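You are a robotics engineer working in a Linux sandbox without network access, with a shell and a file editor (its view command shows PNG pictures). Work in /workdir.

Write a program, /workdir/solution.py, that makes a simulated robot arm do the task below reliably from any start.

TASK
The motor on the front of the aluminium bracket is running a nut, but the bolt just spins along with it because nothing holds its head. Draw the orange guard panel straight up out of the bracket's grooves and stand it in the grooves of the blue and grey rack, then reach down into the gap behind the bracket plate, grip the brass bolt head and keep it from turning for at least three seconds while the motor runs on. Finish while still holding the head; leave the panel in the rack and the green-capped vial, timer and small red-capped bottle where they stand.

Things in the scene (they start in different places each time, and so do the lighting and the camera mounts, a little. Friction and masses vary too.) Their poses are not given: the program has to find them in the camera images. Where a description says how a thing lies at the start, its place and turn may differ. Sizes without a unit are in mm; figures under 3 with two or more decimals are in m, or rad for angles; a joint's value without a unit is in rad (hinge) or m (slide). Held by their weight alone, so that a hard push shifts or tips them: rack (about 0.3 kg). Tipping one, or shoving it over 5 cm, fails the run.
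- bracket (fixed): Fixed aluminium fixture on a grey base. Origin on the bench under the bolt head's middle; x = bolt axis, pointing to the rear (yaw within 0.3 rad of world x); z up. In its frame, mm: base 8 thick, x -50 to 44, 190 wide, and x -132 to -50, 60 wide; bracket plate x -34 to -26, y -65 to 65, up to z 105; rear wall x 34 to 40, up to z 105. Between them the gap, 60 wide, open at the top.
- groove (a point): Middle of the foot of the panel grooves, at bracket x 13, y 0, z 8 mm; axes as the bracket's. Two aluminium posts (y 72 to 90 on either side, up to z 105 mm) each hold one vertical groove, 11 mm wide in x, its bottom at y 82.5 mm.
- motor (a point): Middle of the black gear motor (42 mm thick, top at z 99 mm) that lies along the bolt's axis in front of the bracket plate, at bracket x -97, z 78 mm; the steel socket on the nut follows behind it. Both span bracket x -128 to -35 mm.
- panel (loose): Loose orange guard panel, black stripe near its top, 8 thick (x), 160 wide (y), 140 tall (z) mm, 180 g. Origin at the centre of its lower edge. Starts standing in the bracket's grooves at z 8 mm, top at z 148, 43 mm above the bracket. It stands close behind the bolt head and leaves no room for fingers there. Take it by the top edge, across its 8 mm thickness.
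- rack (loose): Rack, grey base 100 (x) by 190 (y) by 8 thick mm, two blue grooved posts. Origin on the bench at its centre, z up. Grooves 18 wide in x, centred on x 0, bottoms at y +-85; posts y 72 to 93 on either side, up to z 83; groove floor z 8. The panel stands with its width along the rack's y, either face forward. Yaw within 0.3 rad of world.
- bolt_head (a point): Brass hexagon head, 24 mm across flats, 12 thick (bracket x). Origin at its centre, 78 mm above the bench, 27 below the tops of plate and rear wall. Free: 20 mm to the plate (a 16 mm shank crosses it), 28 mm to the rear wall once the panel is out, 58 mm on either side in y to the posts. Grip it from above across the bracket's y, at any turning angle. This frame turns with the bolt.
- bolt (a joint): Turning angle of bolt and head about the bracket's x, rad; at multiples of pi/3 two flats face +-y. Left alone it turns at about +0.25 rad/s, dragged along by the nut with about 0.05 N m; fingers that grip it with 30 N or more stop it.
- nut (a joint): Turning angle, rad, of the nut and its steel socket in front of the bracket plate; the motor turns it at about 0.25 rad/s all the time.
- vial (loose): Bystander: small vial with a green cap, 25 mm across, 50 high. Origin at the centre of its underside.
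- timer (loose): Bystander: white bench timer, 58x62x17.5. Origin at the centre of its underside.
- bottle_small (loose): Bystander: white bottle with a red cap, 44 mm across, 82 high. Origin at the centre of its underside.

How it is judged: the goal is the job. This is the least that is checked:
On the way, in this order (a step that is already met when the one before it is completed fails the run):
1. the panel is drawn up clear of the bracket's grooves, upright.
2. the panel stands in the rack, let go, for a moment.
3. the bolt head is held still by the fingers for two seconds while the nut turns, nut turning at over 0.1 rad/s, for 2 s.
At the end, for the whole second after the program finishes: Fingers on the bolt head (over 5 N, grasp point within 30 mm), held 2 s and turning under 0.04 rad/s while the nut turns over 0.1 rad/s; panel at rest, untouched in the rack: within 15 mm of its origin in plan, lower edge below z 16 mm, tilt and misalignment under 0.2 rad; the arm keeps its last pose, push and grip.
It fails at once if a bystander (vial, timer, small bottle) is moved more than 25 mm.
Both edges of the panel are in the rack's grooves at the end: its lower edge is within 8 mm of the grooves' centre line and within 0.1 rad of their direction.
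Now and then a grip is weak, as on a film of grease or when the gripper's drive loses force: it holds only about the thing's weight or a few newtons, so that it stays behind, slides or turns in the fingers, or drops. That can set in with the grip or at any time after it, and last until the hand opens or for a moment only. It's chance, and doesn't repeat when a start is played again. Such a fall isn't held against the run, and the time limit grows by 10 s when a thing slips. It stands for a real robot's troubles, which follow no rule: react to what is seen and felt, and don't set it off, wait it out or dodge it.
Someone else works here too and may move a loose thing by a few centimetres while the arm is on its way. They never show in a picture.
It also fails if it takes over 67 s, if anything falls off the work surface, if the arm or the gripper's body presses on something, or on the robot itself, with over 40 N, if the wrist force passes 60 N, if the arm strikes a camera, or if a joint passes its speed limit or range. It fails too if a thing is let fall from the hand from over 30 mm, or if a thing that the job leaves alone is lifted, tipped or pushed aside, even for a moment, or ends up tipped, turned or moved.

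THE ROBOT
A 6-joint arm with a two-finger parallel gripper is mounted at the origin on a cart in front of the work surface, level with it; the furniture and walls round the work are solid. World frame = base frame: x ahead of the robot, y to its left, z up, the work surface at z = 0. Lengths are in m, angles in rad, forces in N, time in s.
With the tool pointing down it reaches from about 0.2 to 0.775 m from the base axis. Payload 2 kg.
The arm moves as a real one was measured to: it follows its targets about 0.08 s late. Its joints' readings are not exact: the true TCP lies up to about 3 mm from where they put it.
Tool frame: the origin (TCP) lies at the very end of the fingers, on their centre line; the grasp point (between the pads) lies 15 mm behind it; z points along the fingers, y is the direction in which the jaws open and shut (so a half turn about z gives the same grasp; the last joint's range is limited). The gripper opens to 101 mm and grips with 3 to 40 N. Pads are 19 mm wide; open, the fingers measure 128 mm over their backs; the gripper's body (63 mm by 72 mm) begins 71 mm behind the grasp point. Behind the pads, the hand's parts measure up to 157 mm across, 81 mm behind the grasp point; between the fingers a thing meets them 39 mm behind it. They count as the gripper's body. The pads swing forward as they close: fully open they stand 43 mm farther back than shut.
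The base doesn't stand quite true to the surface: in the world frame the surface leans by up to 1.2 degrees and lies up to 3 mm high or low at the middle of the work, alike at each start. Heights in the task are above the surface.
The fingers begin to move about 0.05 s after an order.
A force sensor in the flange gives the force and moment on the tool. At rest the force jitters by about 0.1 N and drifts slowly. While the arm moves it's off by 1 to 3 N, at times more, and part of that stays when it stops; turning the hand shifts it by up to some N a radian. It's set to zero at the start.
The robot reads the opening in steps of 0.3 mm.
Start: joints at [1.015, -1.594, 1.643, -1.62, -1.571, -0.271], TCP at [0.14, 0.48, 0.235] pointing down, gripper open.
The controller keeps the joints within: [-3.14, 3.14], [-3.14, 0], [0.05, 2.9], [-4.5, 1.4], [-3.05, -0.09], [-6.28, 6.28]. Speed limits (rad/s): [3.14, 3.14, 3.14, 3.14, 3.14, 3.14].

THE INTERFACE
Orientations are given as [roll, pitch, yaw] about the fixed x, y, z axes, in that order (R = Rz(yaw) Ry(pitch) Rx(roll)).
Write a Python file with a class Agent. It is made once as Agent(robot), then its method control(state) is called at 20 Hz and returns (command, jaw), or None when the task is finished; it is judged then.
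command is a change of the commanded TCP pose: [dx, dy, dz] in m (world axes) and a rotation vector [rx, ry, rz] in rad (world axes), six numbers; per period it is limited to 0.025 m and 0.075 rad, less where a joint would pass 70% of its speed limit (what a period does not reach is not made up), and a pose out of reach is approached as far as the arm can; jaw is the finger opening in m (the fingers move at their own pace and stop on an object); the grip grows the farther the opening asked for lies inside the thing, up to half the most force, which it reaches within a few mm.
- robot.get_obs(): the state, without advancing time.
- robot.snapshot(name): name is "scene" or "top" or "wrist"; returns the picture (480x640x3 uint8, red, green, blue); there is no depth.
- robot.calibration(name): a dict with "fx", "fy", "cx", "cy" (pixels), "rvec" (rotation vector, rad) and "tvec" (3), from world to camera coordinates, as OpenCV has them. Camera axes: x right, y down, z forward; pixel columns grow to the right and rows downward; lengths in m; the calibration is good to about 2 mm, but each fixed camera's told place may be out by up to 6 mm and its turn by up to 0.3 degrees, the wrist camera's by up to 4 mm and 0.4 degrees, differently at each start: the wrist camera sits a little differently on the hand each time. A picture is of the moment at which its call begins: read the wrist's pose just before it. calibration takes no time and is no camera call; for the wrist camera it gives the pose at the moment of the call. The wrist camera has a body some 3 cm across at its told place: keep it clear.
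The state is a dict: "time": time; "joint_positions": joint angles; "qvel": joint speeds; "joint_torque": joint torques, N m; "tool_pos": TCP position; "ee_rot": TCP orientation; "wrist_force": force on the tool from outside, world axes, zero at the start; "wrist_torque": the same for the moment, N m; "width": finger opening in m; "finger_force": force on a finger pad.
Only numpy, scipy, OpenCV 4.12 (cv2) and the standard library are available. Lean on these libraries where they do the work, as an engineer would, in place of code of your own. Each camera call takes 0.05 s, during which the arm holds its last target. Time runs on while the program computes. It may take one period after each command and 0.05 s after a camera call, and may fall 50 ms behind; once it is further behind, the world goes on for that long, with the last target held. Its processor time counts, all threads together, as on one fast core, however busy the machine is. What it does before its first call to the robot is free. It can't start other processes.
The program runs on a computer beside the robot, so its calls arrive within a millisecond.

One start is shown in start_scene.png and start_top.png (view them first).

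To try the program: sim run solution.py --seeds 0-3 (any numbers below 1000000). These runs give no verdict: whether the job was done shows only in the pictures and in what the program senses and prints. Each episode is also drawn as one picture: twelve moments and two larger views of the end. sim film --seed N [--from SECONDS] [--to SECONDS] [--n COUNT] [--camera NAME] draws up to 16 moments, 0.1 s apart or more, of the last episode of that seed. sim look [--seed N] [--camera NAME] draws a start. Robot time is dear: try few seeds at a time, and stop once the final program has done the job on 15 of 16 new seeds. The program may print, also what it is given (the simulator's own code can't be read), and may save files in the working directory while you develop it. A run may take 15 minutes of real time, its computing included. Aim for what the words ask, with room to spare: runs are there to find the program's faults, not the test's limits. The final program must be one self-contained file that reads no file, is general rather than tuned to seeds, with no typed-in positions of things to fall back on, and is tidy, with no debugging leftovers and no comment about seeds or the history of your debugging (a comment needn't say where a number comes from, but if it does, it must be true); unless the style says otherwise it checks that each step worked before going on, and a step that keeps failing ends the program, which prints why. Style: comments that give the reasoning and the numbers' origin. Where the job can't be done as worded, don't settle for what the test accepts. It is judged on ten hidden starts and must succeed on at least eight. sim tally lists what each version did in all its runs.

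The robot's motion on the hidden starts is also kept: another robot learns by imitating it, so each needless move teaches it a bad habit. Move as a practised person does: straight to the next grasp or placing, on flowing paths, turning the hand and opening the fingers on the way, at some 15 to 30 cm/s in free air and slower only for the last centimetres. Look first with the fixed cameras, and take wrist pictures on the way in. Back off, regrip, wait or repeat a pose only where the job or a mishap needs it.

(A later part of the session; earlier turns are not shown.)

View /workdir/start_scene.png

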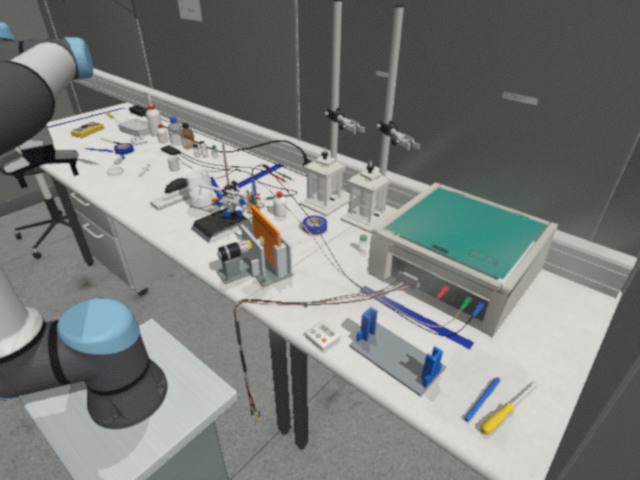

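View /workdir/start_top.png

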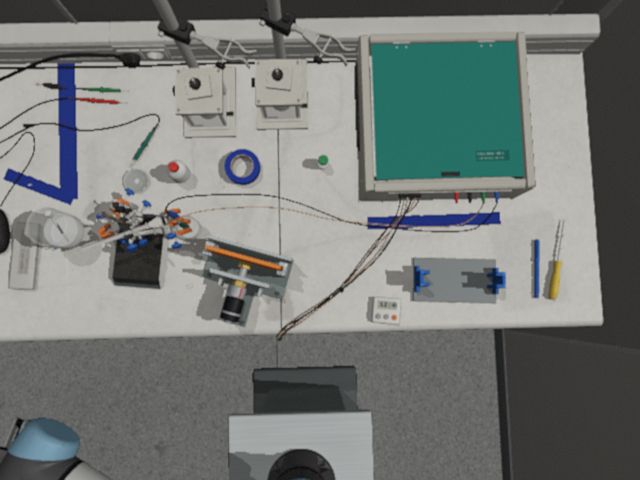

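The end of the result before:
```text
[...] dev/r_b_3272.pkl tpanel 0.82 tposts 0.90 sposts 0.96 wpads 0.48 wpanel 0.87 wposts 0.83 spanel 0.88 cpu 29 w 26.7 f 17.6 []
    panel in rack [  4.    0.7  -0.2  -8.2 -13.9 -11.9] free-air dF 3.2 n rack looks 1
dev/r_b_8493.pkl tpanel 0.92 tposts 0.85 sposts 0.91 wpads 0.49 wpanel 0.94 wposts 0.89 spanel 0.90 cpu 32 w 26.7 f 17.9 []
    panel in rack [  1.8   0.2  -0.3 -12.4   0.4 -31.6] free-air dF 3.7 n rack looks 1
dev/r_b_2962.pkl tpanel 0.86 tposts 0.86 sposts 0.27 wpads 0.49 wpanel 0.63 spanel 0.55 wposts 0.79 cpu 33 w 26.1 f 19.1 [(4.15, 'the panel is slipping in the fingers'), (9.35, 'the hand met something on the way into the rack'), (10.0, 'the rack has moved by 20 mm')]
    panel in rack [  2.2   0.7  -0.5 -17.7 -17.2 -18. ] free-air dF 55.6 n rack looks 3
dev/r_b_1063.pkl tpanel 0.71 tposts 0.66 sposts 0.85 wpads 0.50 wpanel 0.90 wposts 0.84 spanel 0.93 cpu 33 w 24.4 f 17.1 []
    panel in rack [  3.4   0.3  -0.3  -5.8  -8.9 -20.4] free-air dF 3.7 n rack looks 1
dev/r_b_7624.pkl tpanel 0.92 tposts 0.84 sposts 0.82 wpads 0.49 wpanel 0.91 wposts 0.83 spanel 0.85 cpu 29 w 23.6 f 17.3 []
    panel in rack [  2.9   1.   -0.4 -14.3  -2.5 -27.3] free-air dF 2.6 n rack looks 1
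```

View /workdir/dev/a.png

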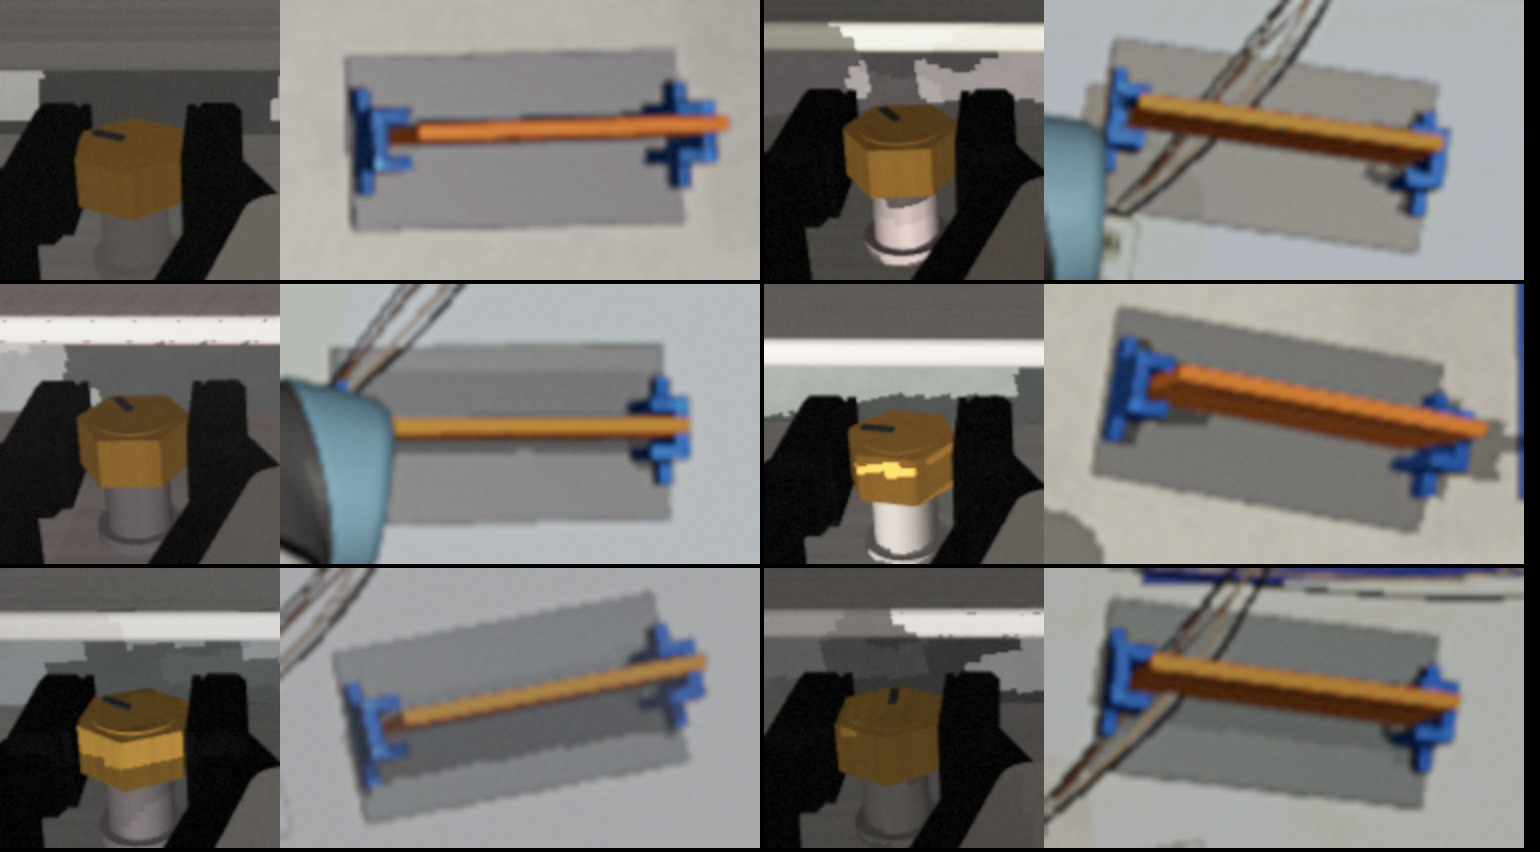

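```bash
cd /workdir; python3 an.py dev/r_b_2962.pkl 8.2 12.5 1 | cut -c1-150; cp dev/a.png dev/b.png; python3 an.py dev/r_b_8150.pkl 5.8 7.6 1 | tail -42|cut -c1-150; python3 - <<'E'
import pickle,glob,numpy as np
np.set_printoptions(precision=1,suppress=True)
for f in glob.glob('dev/r_b_*'):
    D=pickle.load(open(f,'rb'));print(f,D['rack'][2,3]*1e3,D['seat'][2,3]*1e3)
    for st,p,j,c,h in D['log']:
        if np.linalg.norm(st['wrist_force'])>13 and st['time']<14 and '2962' not in f: print('  %.2f'%st['time'],st['tool_pos']*1e3,st['wrist_force'],st['width'],j)
E
```

View /workdir/dev/b.png

```text
0.00 top panel [499.1   104.8     8.1     0.     -0.     -0.238] d [ 2.918  2.603  0.051 -0.     0.    12.394] 0.86
0.00 top posts [ 431.9   -389.4      0.5      0.       0.      -0.216] d [ 0.029 -0.219  0.476 -0.     0.    -4.457] 0.86
0.00 scene posts [ 425.8   -384.8     -0.1      0.       0.      -0.202] d [ 0.192  1.2   -0.626  0.    -0.    13.83 ] 0.95
0.00 wrist pads [187.6   551.6   409.7     0.001  -0.001   1.284] d [-3.211  1.111 -0.937 -1.842 -0.989  1.605] 0.49
2.10 wrist panel [494.    102.5     8.2     0.003  -0.001  -0.245] d [-0.839  2.909  0.124  0.547  3.492 -7.114] 0.89
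2.50 wrist panel [493.9   103.      8.8     0.002  -0.001  -0.248] d [-0.194  0.392  0.624  0.146 -0.859 -2.767] 0.76
2.85 wrist panel [493.    102.5     8.7     0.009   0.003  -0.251] d [-0.002 -0.657 -0.062 -5.598  5.431 -2.977] 0.83
3.45 scene posts [ 425.8   -384.8     -0.1     -0.       0.      -0.202] d [ 0.008 -0.022 -0.    -0.    -0.     0.515] 0.95
3.90 wrist panel [493.4   102.7     8.7     0.011   0.003  -0.251] d [ 0.208  0.301 -0.005 -0.369  1.849 -0.74 ] 0.94
4.15 wrist panel [493.3   102.9     8.7     0.011   0.002  -0.251] d [-0.042  0.138 -2.271  0.789  0.323 -0.018] 0.85
4.45 scene panel [494.5   113.1     5.3    -0.006   0.006  -0.244] d [  1.133  -1.707  -0.06    0.261 -15.788   6.581] 0.55
4.45 wrist panel [493.1   102.5     8.5     0.012   0.005  -0.251] d [ 0.065 -0.654 -0.198 -2.957  2.313 -0.616] 0.9
5.10 wrist panel [493.4   102.4     8.7     0.013   0.005  -0.252] d [ 0.22   0.247 -0.005 -0.347  1.728 -0.444] 0.94
5.50 wrist panel [493.    102.3    27.4     0.016   0.007  -0.252] d [-0.035 -0.141  0.443 -1.827  0.259  0.001] 0.94
5.90 wrist panel [493.8   102.4    84.1     0.015   0.007  -0.252] d [-0.026 -0.067 -0.482 -0.314  0.179  0.132] 1.0
7.75 wrist panel [ 442.5   -242.6    133.7      0.012    0.005   -0.236] d [-0.044 -0.236  0.271 -1.383  0.31   0.176] 1.0
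8.15 scene posts [ 425.8   -384.8     -0.1     -0.       0.      -0.204] d [-0.023  0.038 -0.     0.    -0.    -1.579] 0.97
8.60 scene posts [ 426.1   -384.8     -0.1      0.       0.      -0.206] d [ 0.309  0.103 -0.     0.    -0.    -3.132] 0.94
8.60 wrist panel [ 420.6   -387.     107.7      0.01     0.002   -0.23 ] d [-0.02   0.145 -0.053  0.716  0.135  0.078] 1.0
8.60 wrist posts [ 425.8   -390.       4.       0.009    0.003   -0.223] d [-0.762  0.299  0.79  -0.014 -0.162  6.081] 0.79
8.90 scene posts [ 426.1   -384.7     -0.1      0.       0.      -0.206] d [ 0.303  0.175 -0.    -0.    -0.    -3.248] 0.95
8.90 wrist panel [ 425.8   -389.4    104.1      0.009    0.001   -0.224] d [ 0.007  0.156  1.172  1.359 -0.072  0.127] 1.0
8.90 wrist posts [ 425.6   -389.8      4.6      0.009    0.003   -0.22 ] d [-0.157  0.108  0.634  0.021 -0.121  3.16 ] 0.9
9.35 wrist panel [ 427.9   -390.      86.       0.003   -0.004   -0.22 ] d [-0.048  1.675 -0.552 12.685  0.345  0.013] 0.63
10.00 scene posts [ 418.7  -388.9    -0.1     0.      0.     -0.21] d [-6.121 -5.437  0.     0.     0.    -7.34 ] 0.27
10.00 scene posts [ 442.6   -393.8     -0.1      0.       0.      -0.208] d [-1.585 -0.52  -0.     0.     0.    -5.778] 0.96
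10.45 scene posts [ 442.5   -393.9     -0.1     -0.      -0.      -0.207] d [-0.139 -0.071 -0.     0.    -0.     1.587] 0.96
10.45 wrist panel [ 441.9   -397.2    110.       0.009    0.001   -0.225] d [-0.082  0.493  6.529  1.672  0.544  0.069] 0.96
10.45 wrist posts [ 442.6   -398.7      5.4      0.009    0.003   -0.221] d [ 0.091  1.142  0.733 -0.081 -0.11   5.159] 0.97
12.05 scene panel [ 444.8   -393.6      7.4     -0.017    0.02    -0.227] d [  1.693  -2.556  -0.431 -10.877 -28.349  -6.431] 0.9
19.85 scene panel [ 444.8   -393.6      7.4     -0.013    0.021   -0.224] d [  1.649  -2.618  -0.483 -12.79  -25.099  -4.229] 0.98
8.25 [ 427.8 -343.   233.3] v0.15 [ 0.2  2.  -1.4] w7.4 f17.6 j0 cpu0 [ -0.5   0.1 104.7]
8.30 [ 427.1 -348.8  232. ] v0.12 [ 0.1  1.8 -1.3] w7.4 f17.6 j0 cpu0 [ -0.5   0.1 104.7]
8.35 [ 426.1 -356.1  229.7] v0.16 [ 0.1  0.5 -1.2] w7.4 f17.6 j0 cpu0 [ -0.5   0.1 104.7]
8.40 [ 425.  -363.4  226.8] v0.16 [ 0.6 -0.  -1.8] w7.4 f17.6 j0 cpu0 [ -0.5   0.1 104.7]
8.45 [ 423.9 -369.9  223.7] v0.15 [ 1.  -1.2 -2.1] w7.4 f17.6 j0 cpu0 [ -0.5   0.1 104.7]
8.50 [ 423.1 -375.5  220.6] v0.13 [ 0.3 -1.2 -2.2] w7.4 f17.6 j0 cpu0 [ -0.5   0.1 104.7]
8.55 [ 422.3 -380.2  217.6] v0.11 [ 0.4 -0.2 -2.3] w7.4 f17.6 j0 cpu0 [ -0.5   0.1 104.7]
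8.60 [ 421.7 -384.   214.8] v0.10 [ 0.7 -0.6 -2.3] w7.4 f17.6 j0 cpu29 [ -0.4   0.1 104.7]
8.75 [ 421.1 -388.2  210.9] v0.04 [ 0.   0.3 -1.7] w7.4 f17.6 j0 cpu0 [ -0.4   0.1 104.7]
8.80 [ 421.8 -388.9  210. ] v0.02 [-0.1 -0.6 -1.2] w7.4 f17.6 j0 cpu0 [ -0.4   0.1 104.7]
8.85 [ 423.1 -389.4  208.9] v0.04 [-0.6 -0.2 -1.4] w7.4 f17.6 j0 cpu0 [ -0.4   0.1 104.7]
8.90 [ 425.  -389.4  208. ] v0.04 [ 0.7  0.1 -2.1] w7.4 f17.6 j0 cpu30 [ -0.2   0.1 103.6]
9.05 [ 427.1 -389.1  207.4] v0.01 [ 0.  -0.3 -1.5] w7.4 f17.6 j0 cpu0 [ -0.2   0.1 103.6]
9.10 [ 427.2 -389.2  207. ] v0.01 [-0.2  0.  -1. ] w7.4 f17.6 j0 cpu0 [ -0.2   0.1 103.6]
9.15 [ 427.1 -389.2  205.4] v0.03 [ 0.3 -1.  -1.3] w7.4 f17.6 j0 cpu0 [ -0.2   0.1 103.6]
9.20 [ 427.1 -389.2  202.6] v0.06 [ 0.2  0.2 -1.7] w7.4 f17.6 j0 cpu0 [ -0.2   0.1 103.6]
9.25 [ 427.  -389.2  198.6] v0.08 [ 0.6  0.3 -1.2] w7.4 f17.6 j0 cpu0 [ -0.2   0.1 103.6]
9.30 [ 427.  -389.2  193.6] v0.10 [ 0.3 -0.4 -1. ] w7.4 f17.6 j0 cpu0 [ -0.2   0.1 103.6]
9.35 [ 427.8 -390.6  190.1] v0.08 [-2.9  5.1 53.7] w7.4 f24.8 j0 cpu13 [  1.4   0.1 104.1]
9.45 [ 427.6 -391.3  184. ] v0.06 [-3.7 -2.4 35.8] w7.4 f22.7 j0 cpu0 [  1.4   0.1 104.1]
9.50 [ 427.3 -390.2  186.5] v0.06 [-0.1  0.3 -3.5] w7.4 f17.5 j0 cpu0 [  1.4   0.1 104.1]
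9.55 [ 427.7 -390.5  190. ] v0.07 [ 0.3 -0.1 -1.2] w7.4 f17.5 j0 cpu0 [  1.4   0.1 104.1]
9.60 [ 427.8 -390.6  192. ] v0.04 [ 0.3 -0.6 -2.3] w7.4 f17.5 j0 cpu0 [  1.4   0.1 104.1]
9.65 [ 427.7 -390.5  193.6] v0.03 [ 0.7 -0.6 -1.9] w7.4 f17.5 j0 cpu0 [  1.4   0.1 104.1]
9.70 [ 427.7 -390.5  195.5] v0.04 [ 0.4 -0.4 -2.2] w7.4 f17.5 j0 cpu0 [  1.4   0.1 104.1]
9.75 [ 427.7 -390.5  197.6] v0.04 [ 0.3 -0.4 -2.2] w7.4 f17.5 j0 cpu0 [  1.4   0.1 104.1]
9.80 [ 427.7 -390.5  199.9] v0.05 [ 0.  -0.5 -2.4] w7.4 f17.5 j0 cpu0 [  1.4   0.1 104.1]
9.85 [ 427.7 -390.5  202. ] v0.04 [ 0.1 -0.3 -2.4] w7.4 f17.5 j0 cpu0 [  1.4   0.1 104.1]
9.90 [ 427.6 -390.4  204. ] v0.04 [ 0.  -0.7 -2.5] w7.4 f17.5 j0 cpu0 [  1.4   0.1 104.1]
9.95 [ 427.4 -390.2  205.6] v0.03 [-0.  -0.3 -2.3] w7.4 f17.5 j0 cpu0 [  1.4   0.1 104.1]
10.00 [ 427.2 -389.8  206.7] v0.02 [-0.1 -0.1 -1.5] w7.4 f17.5 j0 cpu33 [  1.4   0.1 104.1]
10.10 [ 427.1 -389.4  207.6] v0.01 [-0.   0.1 -2.5] w7.4 f17.5 j0 cpu0 [  1.4   0.1 104.1]
10.15 [ 427.4 -389.6  207.6] v0.01 [-0.4 -0.1 -2.6] w7.4 f17.5 j0 cpu0 [  1.4   0.1 104.1]
10.20 [ 428.4 -390.1  207.6] v0.02 [-0.7 -0.3 -2. ] w7.4 f17.5 j0 cpu0 [  1.4   0.1 104.1]
10.25 [ 430.2 -391.1  207.6] v0.04 [-0.7 -0.8 -2.2] w7.4 f17.5 j0 cpu0 [  1.4   0.1 104.1]
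10.30 [ 432.6 -392.4  207.6] v0.06 [ 0.1 -0.2 -2.3] w7.4 f17.4 j0 cpu0 [  1.4   0.1 104.1]
10.35 [ 435.4 -393.9  207.6] v0.06 [-0.5 -0.  -2.2] w7.4 f17.4 j0 cpu0 [  1.4   0.1 104.1]
10.40 [ 438.1 -395.4  207.6] v0.06 [-0.6 -0.1 -1.9] w7.4 f17.4 j0 cpu0 [  1.4   0.1 104.1]
10.45 [ 440.5 -396.7  207.6] v0.05 [-0.  -0.1 -2.1] w7.4 f17.4 j0 cpu33 [ 1.9 -0.  97.6]
10.60 [ 443.3 -398.2  207.4] v0.02 [-0.7 -0.1 -1.3] w7.4 f17.5 j0 cpu0 [ 1.9 -0.  97.6]
10.65 [ 443.6 -398.4  206.4] v0.02 [ 0.4  0.2 -0.8] w7.4 f17.5 j0 cpu0 [ 1.9 -0.  97.6]
10.70 [ 443.8 -398.6  203.7] v0.06 [ 0.8  0.9 -0.5] w7.4 f17.5 j0 cpu0 [ 1.9 -0.  97.6]
10.75 [ 443.9 -398.7  199.2] v0.09 [ 0.5 -0.  -1.4] w7.4 f17.5 j0 cpu0 [ 1.9 -0.  97.6]
10.80 [ 443.8 -398.7  193.9] v0.11 [-0.1 -0.4 -0.7] w7.4 f17.5 j0 cpu0 [ 1.9 -0.  97.6]
10.85 [ 443.7 -398.7  188.4] v0.11 [-0.2 -0.7 -1. ] w7.4 f17.5 j0 cpu0 [ 1.9 -0.  97.6]
10.90 [ 443.6 -398.8  182.4] v0.12 [ 0.4 -0.4  0.1] w7.4 f17.5 j0 cpu1 [ 1.9 -0.  97.6]
10.95 [ 443.6 -398.8  175.7] v0.13 [ 0.4 -0.5 -0.9] w7.4 f17.5 j0 cpu0 [ 1.9 -0.  97.6]
11.00 [ 443.5 -398.8  168.5] v0.14 [ 0.1 -0.2 -1.5] w7.4 f17.5 j0 cpu0 [ 1.9 -0.  97.6]
11.05 [ 443.5 -398.8  161. ] v0.15 [ 0.1  0.7 -0.5] w7.4 f17.5 j0 cpu0 [ 1.9 -0.  97.6]
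11.10 [ 443.4 -398.8  153.4] v0.15 [-1.   0.  -1.4] w7.4 f17.5 j0 cpu0 [ 1.9 -0.  97.6]
11.15 [ 443.3 -398.7  146. ] v0.15 [-0.1  0.5 -2. ] w7.4 f17.5 j0 cpu0 [ 1.9 -0.  97.6]
11.20 [ 443.2 -398.7  139. ] v0.14 [ 0.2  0.3 -1.1] w7.4 f17.5 j0 cpu1 [ 1.9 -0.  97.6]
11.25 [ 443.1 -398.7  132.7] v0.13 [-0.7 -0.1 -2.1] w7.4 f17.5 j0 cpu0 [ 1.9 -0.  97.6]
11.30 [ 443.1 -398.7  127.3] v0.11 [-0.2 -0.1 -1.7] w7.4 f17.5 j0 cpu0 [ 1.9 -0.  97.6]
11.35 [ 443.  -398.7  122.8] v0.09 [-0.4 -0.2 -2.7] w7.4 f17.5 j0 cpu0 [ 1.9 -0.  97.6]
11.40 [ 443.  -398.7  119.5] v0.07 [ 0.  -0.3 -1.5] w7.4 f17.5 j0 cpu0 [ 1.9 -0.  97.6]
11.45 [ 443.  -398.7  117.1] v0.05 [-0.1 -0.4 -1.8] w7.4 f17.5 j0 cpu0 [ 1.9 -0.  97.6]
11.50 [ 443.  -398.8  115.4] v0.03 [-0.  -0.6 -1.9] w7.4 f17.5 j0 cpu0 [ 1.9 -0.  97.6]
11.55 [ 443.  -398.8  114.2] v0.02 [ 0.  -0.1 -1.4] w7.4 f17.5 j0 cpu0 [ 1.9 -0.  97.6]
11.60 [ 443.  -398.8  113.2] v0.02 [-0.2  0.  -1.8] w7.4 f17.5 j0 cpu0 [ 1.9 -0.  97.6]
11.65 [ 443.  -398.8  112.2] v0.02 [ 0.  -0.4 -1.5] w7.4 f17.5 j0 cpu0 [ 1.9 -0.  97.6]
11.70 [ 443.  -398.8  111.3] v0.02 [ 0.1 -0.3 -1.5] w7.4 f17.5 j0 cpu0 [ 1.9 -0.  97.6]
11.75 [ 443.1 -398.9  110.5] v0.02 [ 1.1  3.6 11.5] w7.4 f18.9 j44 cpu0 
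11.80 [ 443.4 -399.   110.5] v0.01 [-1.2  5.6 16.5] w7.4 f19.6 j44 cpu0 
11.85 [ 443.2 -398.9  110.3] v0.01 [ 0.4 -0.2  0.5] w12.5 f0.0 j44 cpu1 
11.90 [ 443.2 -398.9  110.4] v0.00 [ 0.3 -0.3  0.7] w18.7 f0.0 j44 cpu0 
11.95 [ 443.2 -398.9  110.5] v0.00 [ 0.4 -0.3  0.9] w25.3 f0.0 j44 cpu0 
12.00 [ 443.1 -398.9  110.5] v0.00 [ 0.6 -0.2  0.6] w31.5 f0.0 j44 cpu0 
12.05 [ 443.1 -398.9  110.5] v0.00 [ 0.5 -0.3  0.7] w37.8 f0.0 j44 cpu15 
12.15 [ 443.1 -398.8  110.5] v0.00 [0.5 0.1 0.3] w44.0 f0.0 j44 cpu0 
12.20 [ 443.  -398.8  111.3] v0.01 [ 0.5 -0.5 -0.5] w44.0 f0.0 j44 cpu0 
12.25 [ 443.  -398.7  113.6] v0.05 [ 0.7 -0.3 -1.5] w44.0 f0.0 j44 cpu0 
12.30 [ 443.  -398.7  117.9] v0.09 [ 0.4 -0.2 -1. ] w44.0 f0.0 j44 cpu0 
12.35 [ 443.  -398.7  124. ] v0.12 [ 0.3  0.  -0.7] w44.0 f0.0 j44 cpu0 
12.40 [ 443.  -398.8  131.5] v0.15 [ 0.1  0.5 -0.3] w44.0 f0.0 j44 cpu0 
12.45 [ 443.1 -398.8  139.9] v0.17 [ 0.3 -0.  -0.2] w44.0 f0.0 j44 cpu0 
12.50 [ 443.1 -398.9  148.7] v0.17 [ 0.9 -1.5 -0.5] w44.0 f0.0 j44 cpu0 
6.90 scene posts [ 431.3  -354.1     0.1     0.      0.      0.02] d [ 0.568 -1.07  -0.     0.    -0.    -2.013] 0.98
7.35 scene posts [ 431.2   -354.1      0.1      0.       0.       0.019] d [-0.024 -0.037 -0.    -0.    -0.    -1.142] 0.99
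7.35 wrist panel [ 433.1   -359.7    106.3      0.014    0.001    0.02 ] d [ 0.003  0.239  0.568  2.7   -0.028  0.15 ] 1.0
7.35 wrist posts [ 428.    -355.5      0.7      0.013    0.004    0.016] d [-0.208 -1.302  0.273  0.013 -0.125 -3.727] 0.85
7.65 scene posts [ 431.8   -354.       0.1      0.       0.       0.018] d [ 0.541  0.052 -0.     0.    -0.    -2.118] 0.99
7.65 wrist panel [ 429.3   -355.9     99.6      0.013    0.003    0.017] d [ 0.002  0.056 -0.194  0.213 -0.015 -0.132] 1.0
7.65 wrist posts [ 428.6   -355.7      1.7      0.013    0.004    0.013] d [ 0.653 -0.207  0.987  0.052 -0.069 -3.243] 0.88
9.25 scene panel [ 434.8   -353.2      7.6      0.008    0.015    0.012] d [  1.055  -0.797  -0.476 -10.393  -4.568  -0.822] 0.93
16.40 scene panel [ 435.8   -352.5      7.8      0.002    0.012    0.009] d [  2.073  -0.13   -0.339  -7.921 -10.227  -4.217] 0.98
5.80 [514.3 -19.8 234.8] v0.18 [-0.5  0.7 -2.9] w7.4 f18.6 j0 cpu0 [ -0.2  -0.4 105.1]
5.85 [512.5 -29.6 234.8] v0.20 [-0.5  0.9 -2.5] w7.4 f18.6 j0 cpu0 [ -0.2  -0.4 105.1]
5.90 [510.5 -40.2 234.9] v0.22 [-1.6  1.4 -2.5] w7.4 f18.6 j0 cpu0 [ -0.2  -0.4 105.1]
5.95 [508.4 -51.6 234.8] v0.23 [ 0.3  0.9 -2.4] w7.4 f18.6 j0 cpu0 [ -0.2  -0.4 105.1]
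6.00 [506.1 -63.8 234.8] v0.25 [-1.6  0.9 -3.1] w7.4 f18.6 j0 cpu0 [ -0.2  -0.4 105.1]
6.05 [503.7 -76.6 234.8] v0.26 [-0.8  0.1 -1.3] w7.4 f18.6 j0 cpu0 [ -0.2  -0.4 105.1]
6.10 [501.2 -90.1 234.8] v0.27 [ 0.1 -0.  -2.3] w7.4 f18.6 j0 cpu0 [ -0.2  -0.4 105.1]
6.15 [ 498.5 -104.1  234.8] v0.28 [-0.7 -0.  -2.5] w7.4 f18.6 j0 cpu0 [ -0.2  -0.4 105.1]
6.20 [ 495.8 -118.6  234.9] v0.29 [-1.  -0.8 -2.2] w7.4 f18.6 j0 cpu0 [ -0.2  -0.4 105.1]
6.25 [ 493.1 -133.4  234.9] v0.30 [-0.8  1.3 -2.1] w7.4 f18.6 j0 cpu0 [ -0.2  -0.4 105.1]
6.30 [ 490.2 -148.5  234.8] v0.31 [-1.   1.  -2.2] w7.4 f18.6 j0 cpu0 [ -0.2  -0.4 105.1]
6.35 [ 487.4 -163.7  234.8] v0.31 [-0.8  2.1 -3.2] w7.4 f18.6 j0 cpu0 [ -0.2  -0.4 105.1]
6.40 [ 484.5 -179.1  234.8] v0.31 [ 0.3  1.5 -3.6] w7.4 f18.6 j0 cpu0 [ -0.2  -0.4 105.1]
6.45 [ 481.6 -194.5  234.8] v0.31 [-0.  -0.2 -2.5] w7.4 f18.6 j0 cpu0 [ -0.2  -0.4 105.1]
6.50 [ 478.7 -209.8  234.9] v0.31 [-0.8  0.4 -1.9] w7.4 f18.6 j0 cpu7 [ -0.3  -0.4 105.1]
6.60 [ 474.3 -231.9  234.6] v0.22 [ 0.4  3.1 -1.2] w7.4 f18.6 j0 cpu0 [ -0.3  -0.4 105.1]
6.65 [ 472.6 -241.6  234.8] v0.20 [ 0.2  3.3 -2.6] w7.4 f18.6 j0 cpu1 [ -0.3  -0.4 105.1]
6.70 [ 470.2 -254.7  234.9] v0.27 [-0.3  1.8 -2.7] w7.4 f18.6 j0 cpu0 [ -0.3  -0.4 105.1]
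6.75 [ 467.6 -268.6  234.9] v0.28 [ 0.9  1.3 -1.8] w7.4 f18.6 j0 cpu0 [ -0.3  -0.4 105.1]
6.80 [ 465.  -282.2  234.8] v0.28 [-0.2 -0.1 -3. ] w7.4 f18.6 j0 cpu0 [ -0.3  -0.4 105.1]
6.85 [ 462.6 -295.3  234.3] v0.27 [-0.7  0.  -2.9] w7.4 f18.6 j0 cpu0 [ -0.3  -0.4 105.1]
6.90 [ 460.2 -307.8  233.3] v0.25 [-0.3 -0.1 -2.8] w7.4 f18.6 j0 cpu34 [ -0.3  -0.4 105.1]
7.00 [ 456.7 -324.6  230.8] v0.17 [ 0.4  1.7 -1.8] w7.4 f18.6 j0 cpu0 [ -0.3  -0.4 105.1]
7.05 [ 455.3 -331.2  229.6] v0.14 [ 0.9  1.  -1.7] w7.4 f18.7 j0 cpu1 [ -0.3  -0.4 105.1]
7.10 [ 452.9 -338.8  227.5] v0.17 [ 0.6 -0.1 -2.4] w7.4 f18.7 j0 cpu0 [ -0.3  -0.4 105.1]
7.15 [ 449.8 -345.3  224.8] v0.15 [ 1.  -0.3 -3.3] w7.4 f18.7 j0 cpu0 [ -0.3  -0.4 105.1]
7.20 [ 446.4 -350.4  221.9] v0.14 [ 0.  -0.8 -2.2] w7.4 f18.7 j0 cpu0 [ -0.3  -0.4 105.1]
7.25 [ 442.9 -354.   218.9] v0.12 [-0.2 -0.5 -2.2] w7.4 f18.7 j0 cpu0 [ -0.3  -0.4 105.1]
7.30 [ 439.7 -356.5  216. ] v0.10 [-0.6 -0.2 -2.9] w7.4 f18.7 j0 cpu0 [ -0.3  -0.4 105.1]
7.35 [ 436.9 -358.4  213.2] v0.09 [-0.9 -0.1 -2.4] w7.4 f18.7 j0 cpu32 [ -0.1  -0.4 104.6]
7.50 [ 433.7 -360.7  209.3] v0.04 [ 0.3  0.  -1.8] w7.4 f18.7 j0 cpu0 [ -0.1  -0.4 104.6]
7.55 [ 433.2 -360.8  208.2] v0.02 [ 0.1 -0.9 -2.4] w7.4 f18.7 j0 cpu0 [ -0.1  -0.4 104.6]
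7.60 [ 432.4 -359.9  206.6] v0.04 [-0.3 -1.1 -1.9] w7.4 f18.7 j0 cpu0 [ -0.1  -0.4 104.6]
dev/r_b_1063.pkl 0.31553365278224277 5.316041788989101
  8.25 [ 461.6 -299.5  113.4] [-4.2  6.  18.8] 0.007384000000000001 0.044
  8.30 [ 461.8 -299.7  113.4] [-5.2  6.8 21.5] 0.007384000000000001 0.044
dev/r_b_8150.pkl 1.6598535157487462 4.996702617652074
  8.95 [ 430.4 -355.4  113.8] [-0.1  4.6 14.9] 0.007384000000000001 0.044
  9.00 [ 430.7 -355.6  113.8] [-1.2  4.8 14.9] 0.007384000000000001 0.044
dev/r_b_3272.pkl 0.19091313728446643 5.463628090138024
  7.70 [ 465.5 -186.   112.9] [-2.2  4.7 21.7] 0.007384000000000001 0.044
  7.75 [ 465.9 -186.1  112.9] [-3.   5.7 23.7] 0.007384000000000001 0.044
dev/r_b_7624.pkl 0.8711937278055287 6.501743219619776
  7.95 [ 490.4 -234.   114.1] [-0.8  5.  15.4] 0.007384000000000001 0.044
  8.00 [ 490.8 -234.1  114.1] [-2.2  4.7 18.1] 0.007384000000000001 0.044
dev/r_b_2962.pkl 5.359924586176542 8.738329674067916
dev/r_b_8493.pkl 0.9204099917182432 6.165773849784704
  7.90 [ 423.8 -216.3  113.8] [ 0.3  7.4 22.3] 0.007384000000000001 0.044
  7.95 [ 424.2 -216.4  113.8] [-1.9  8.8 25. ] 0.007384000000000001 0.044
```

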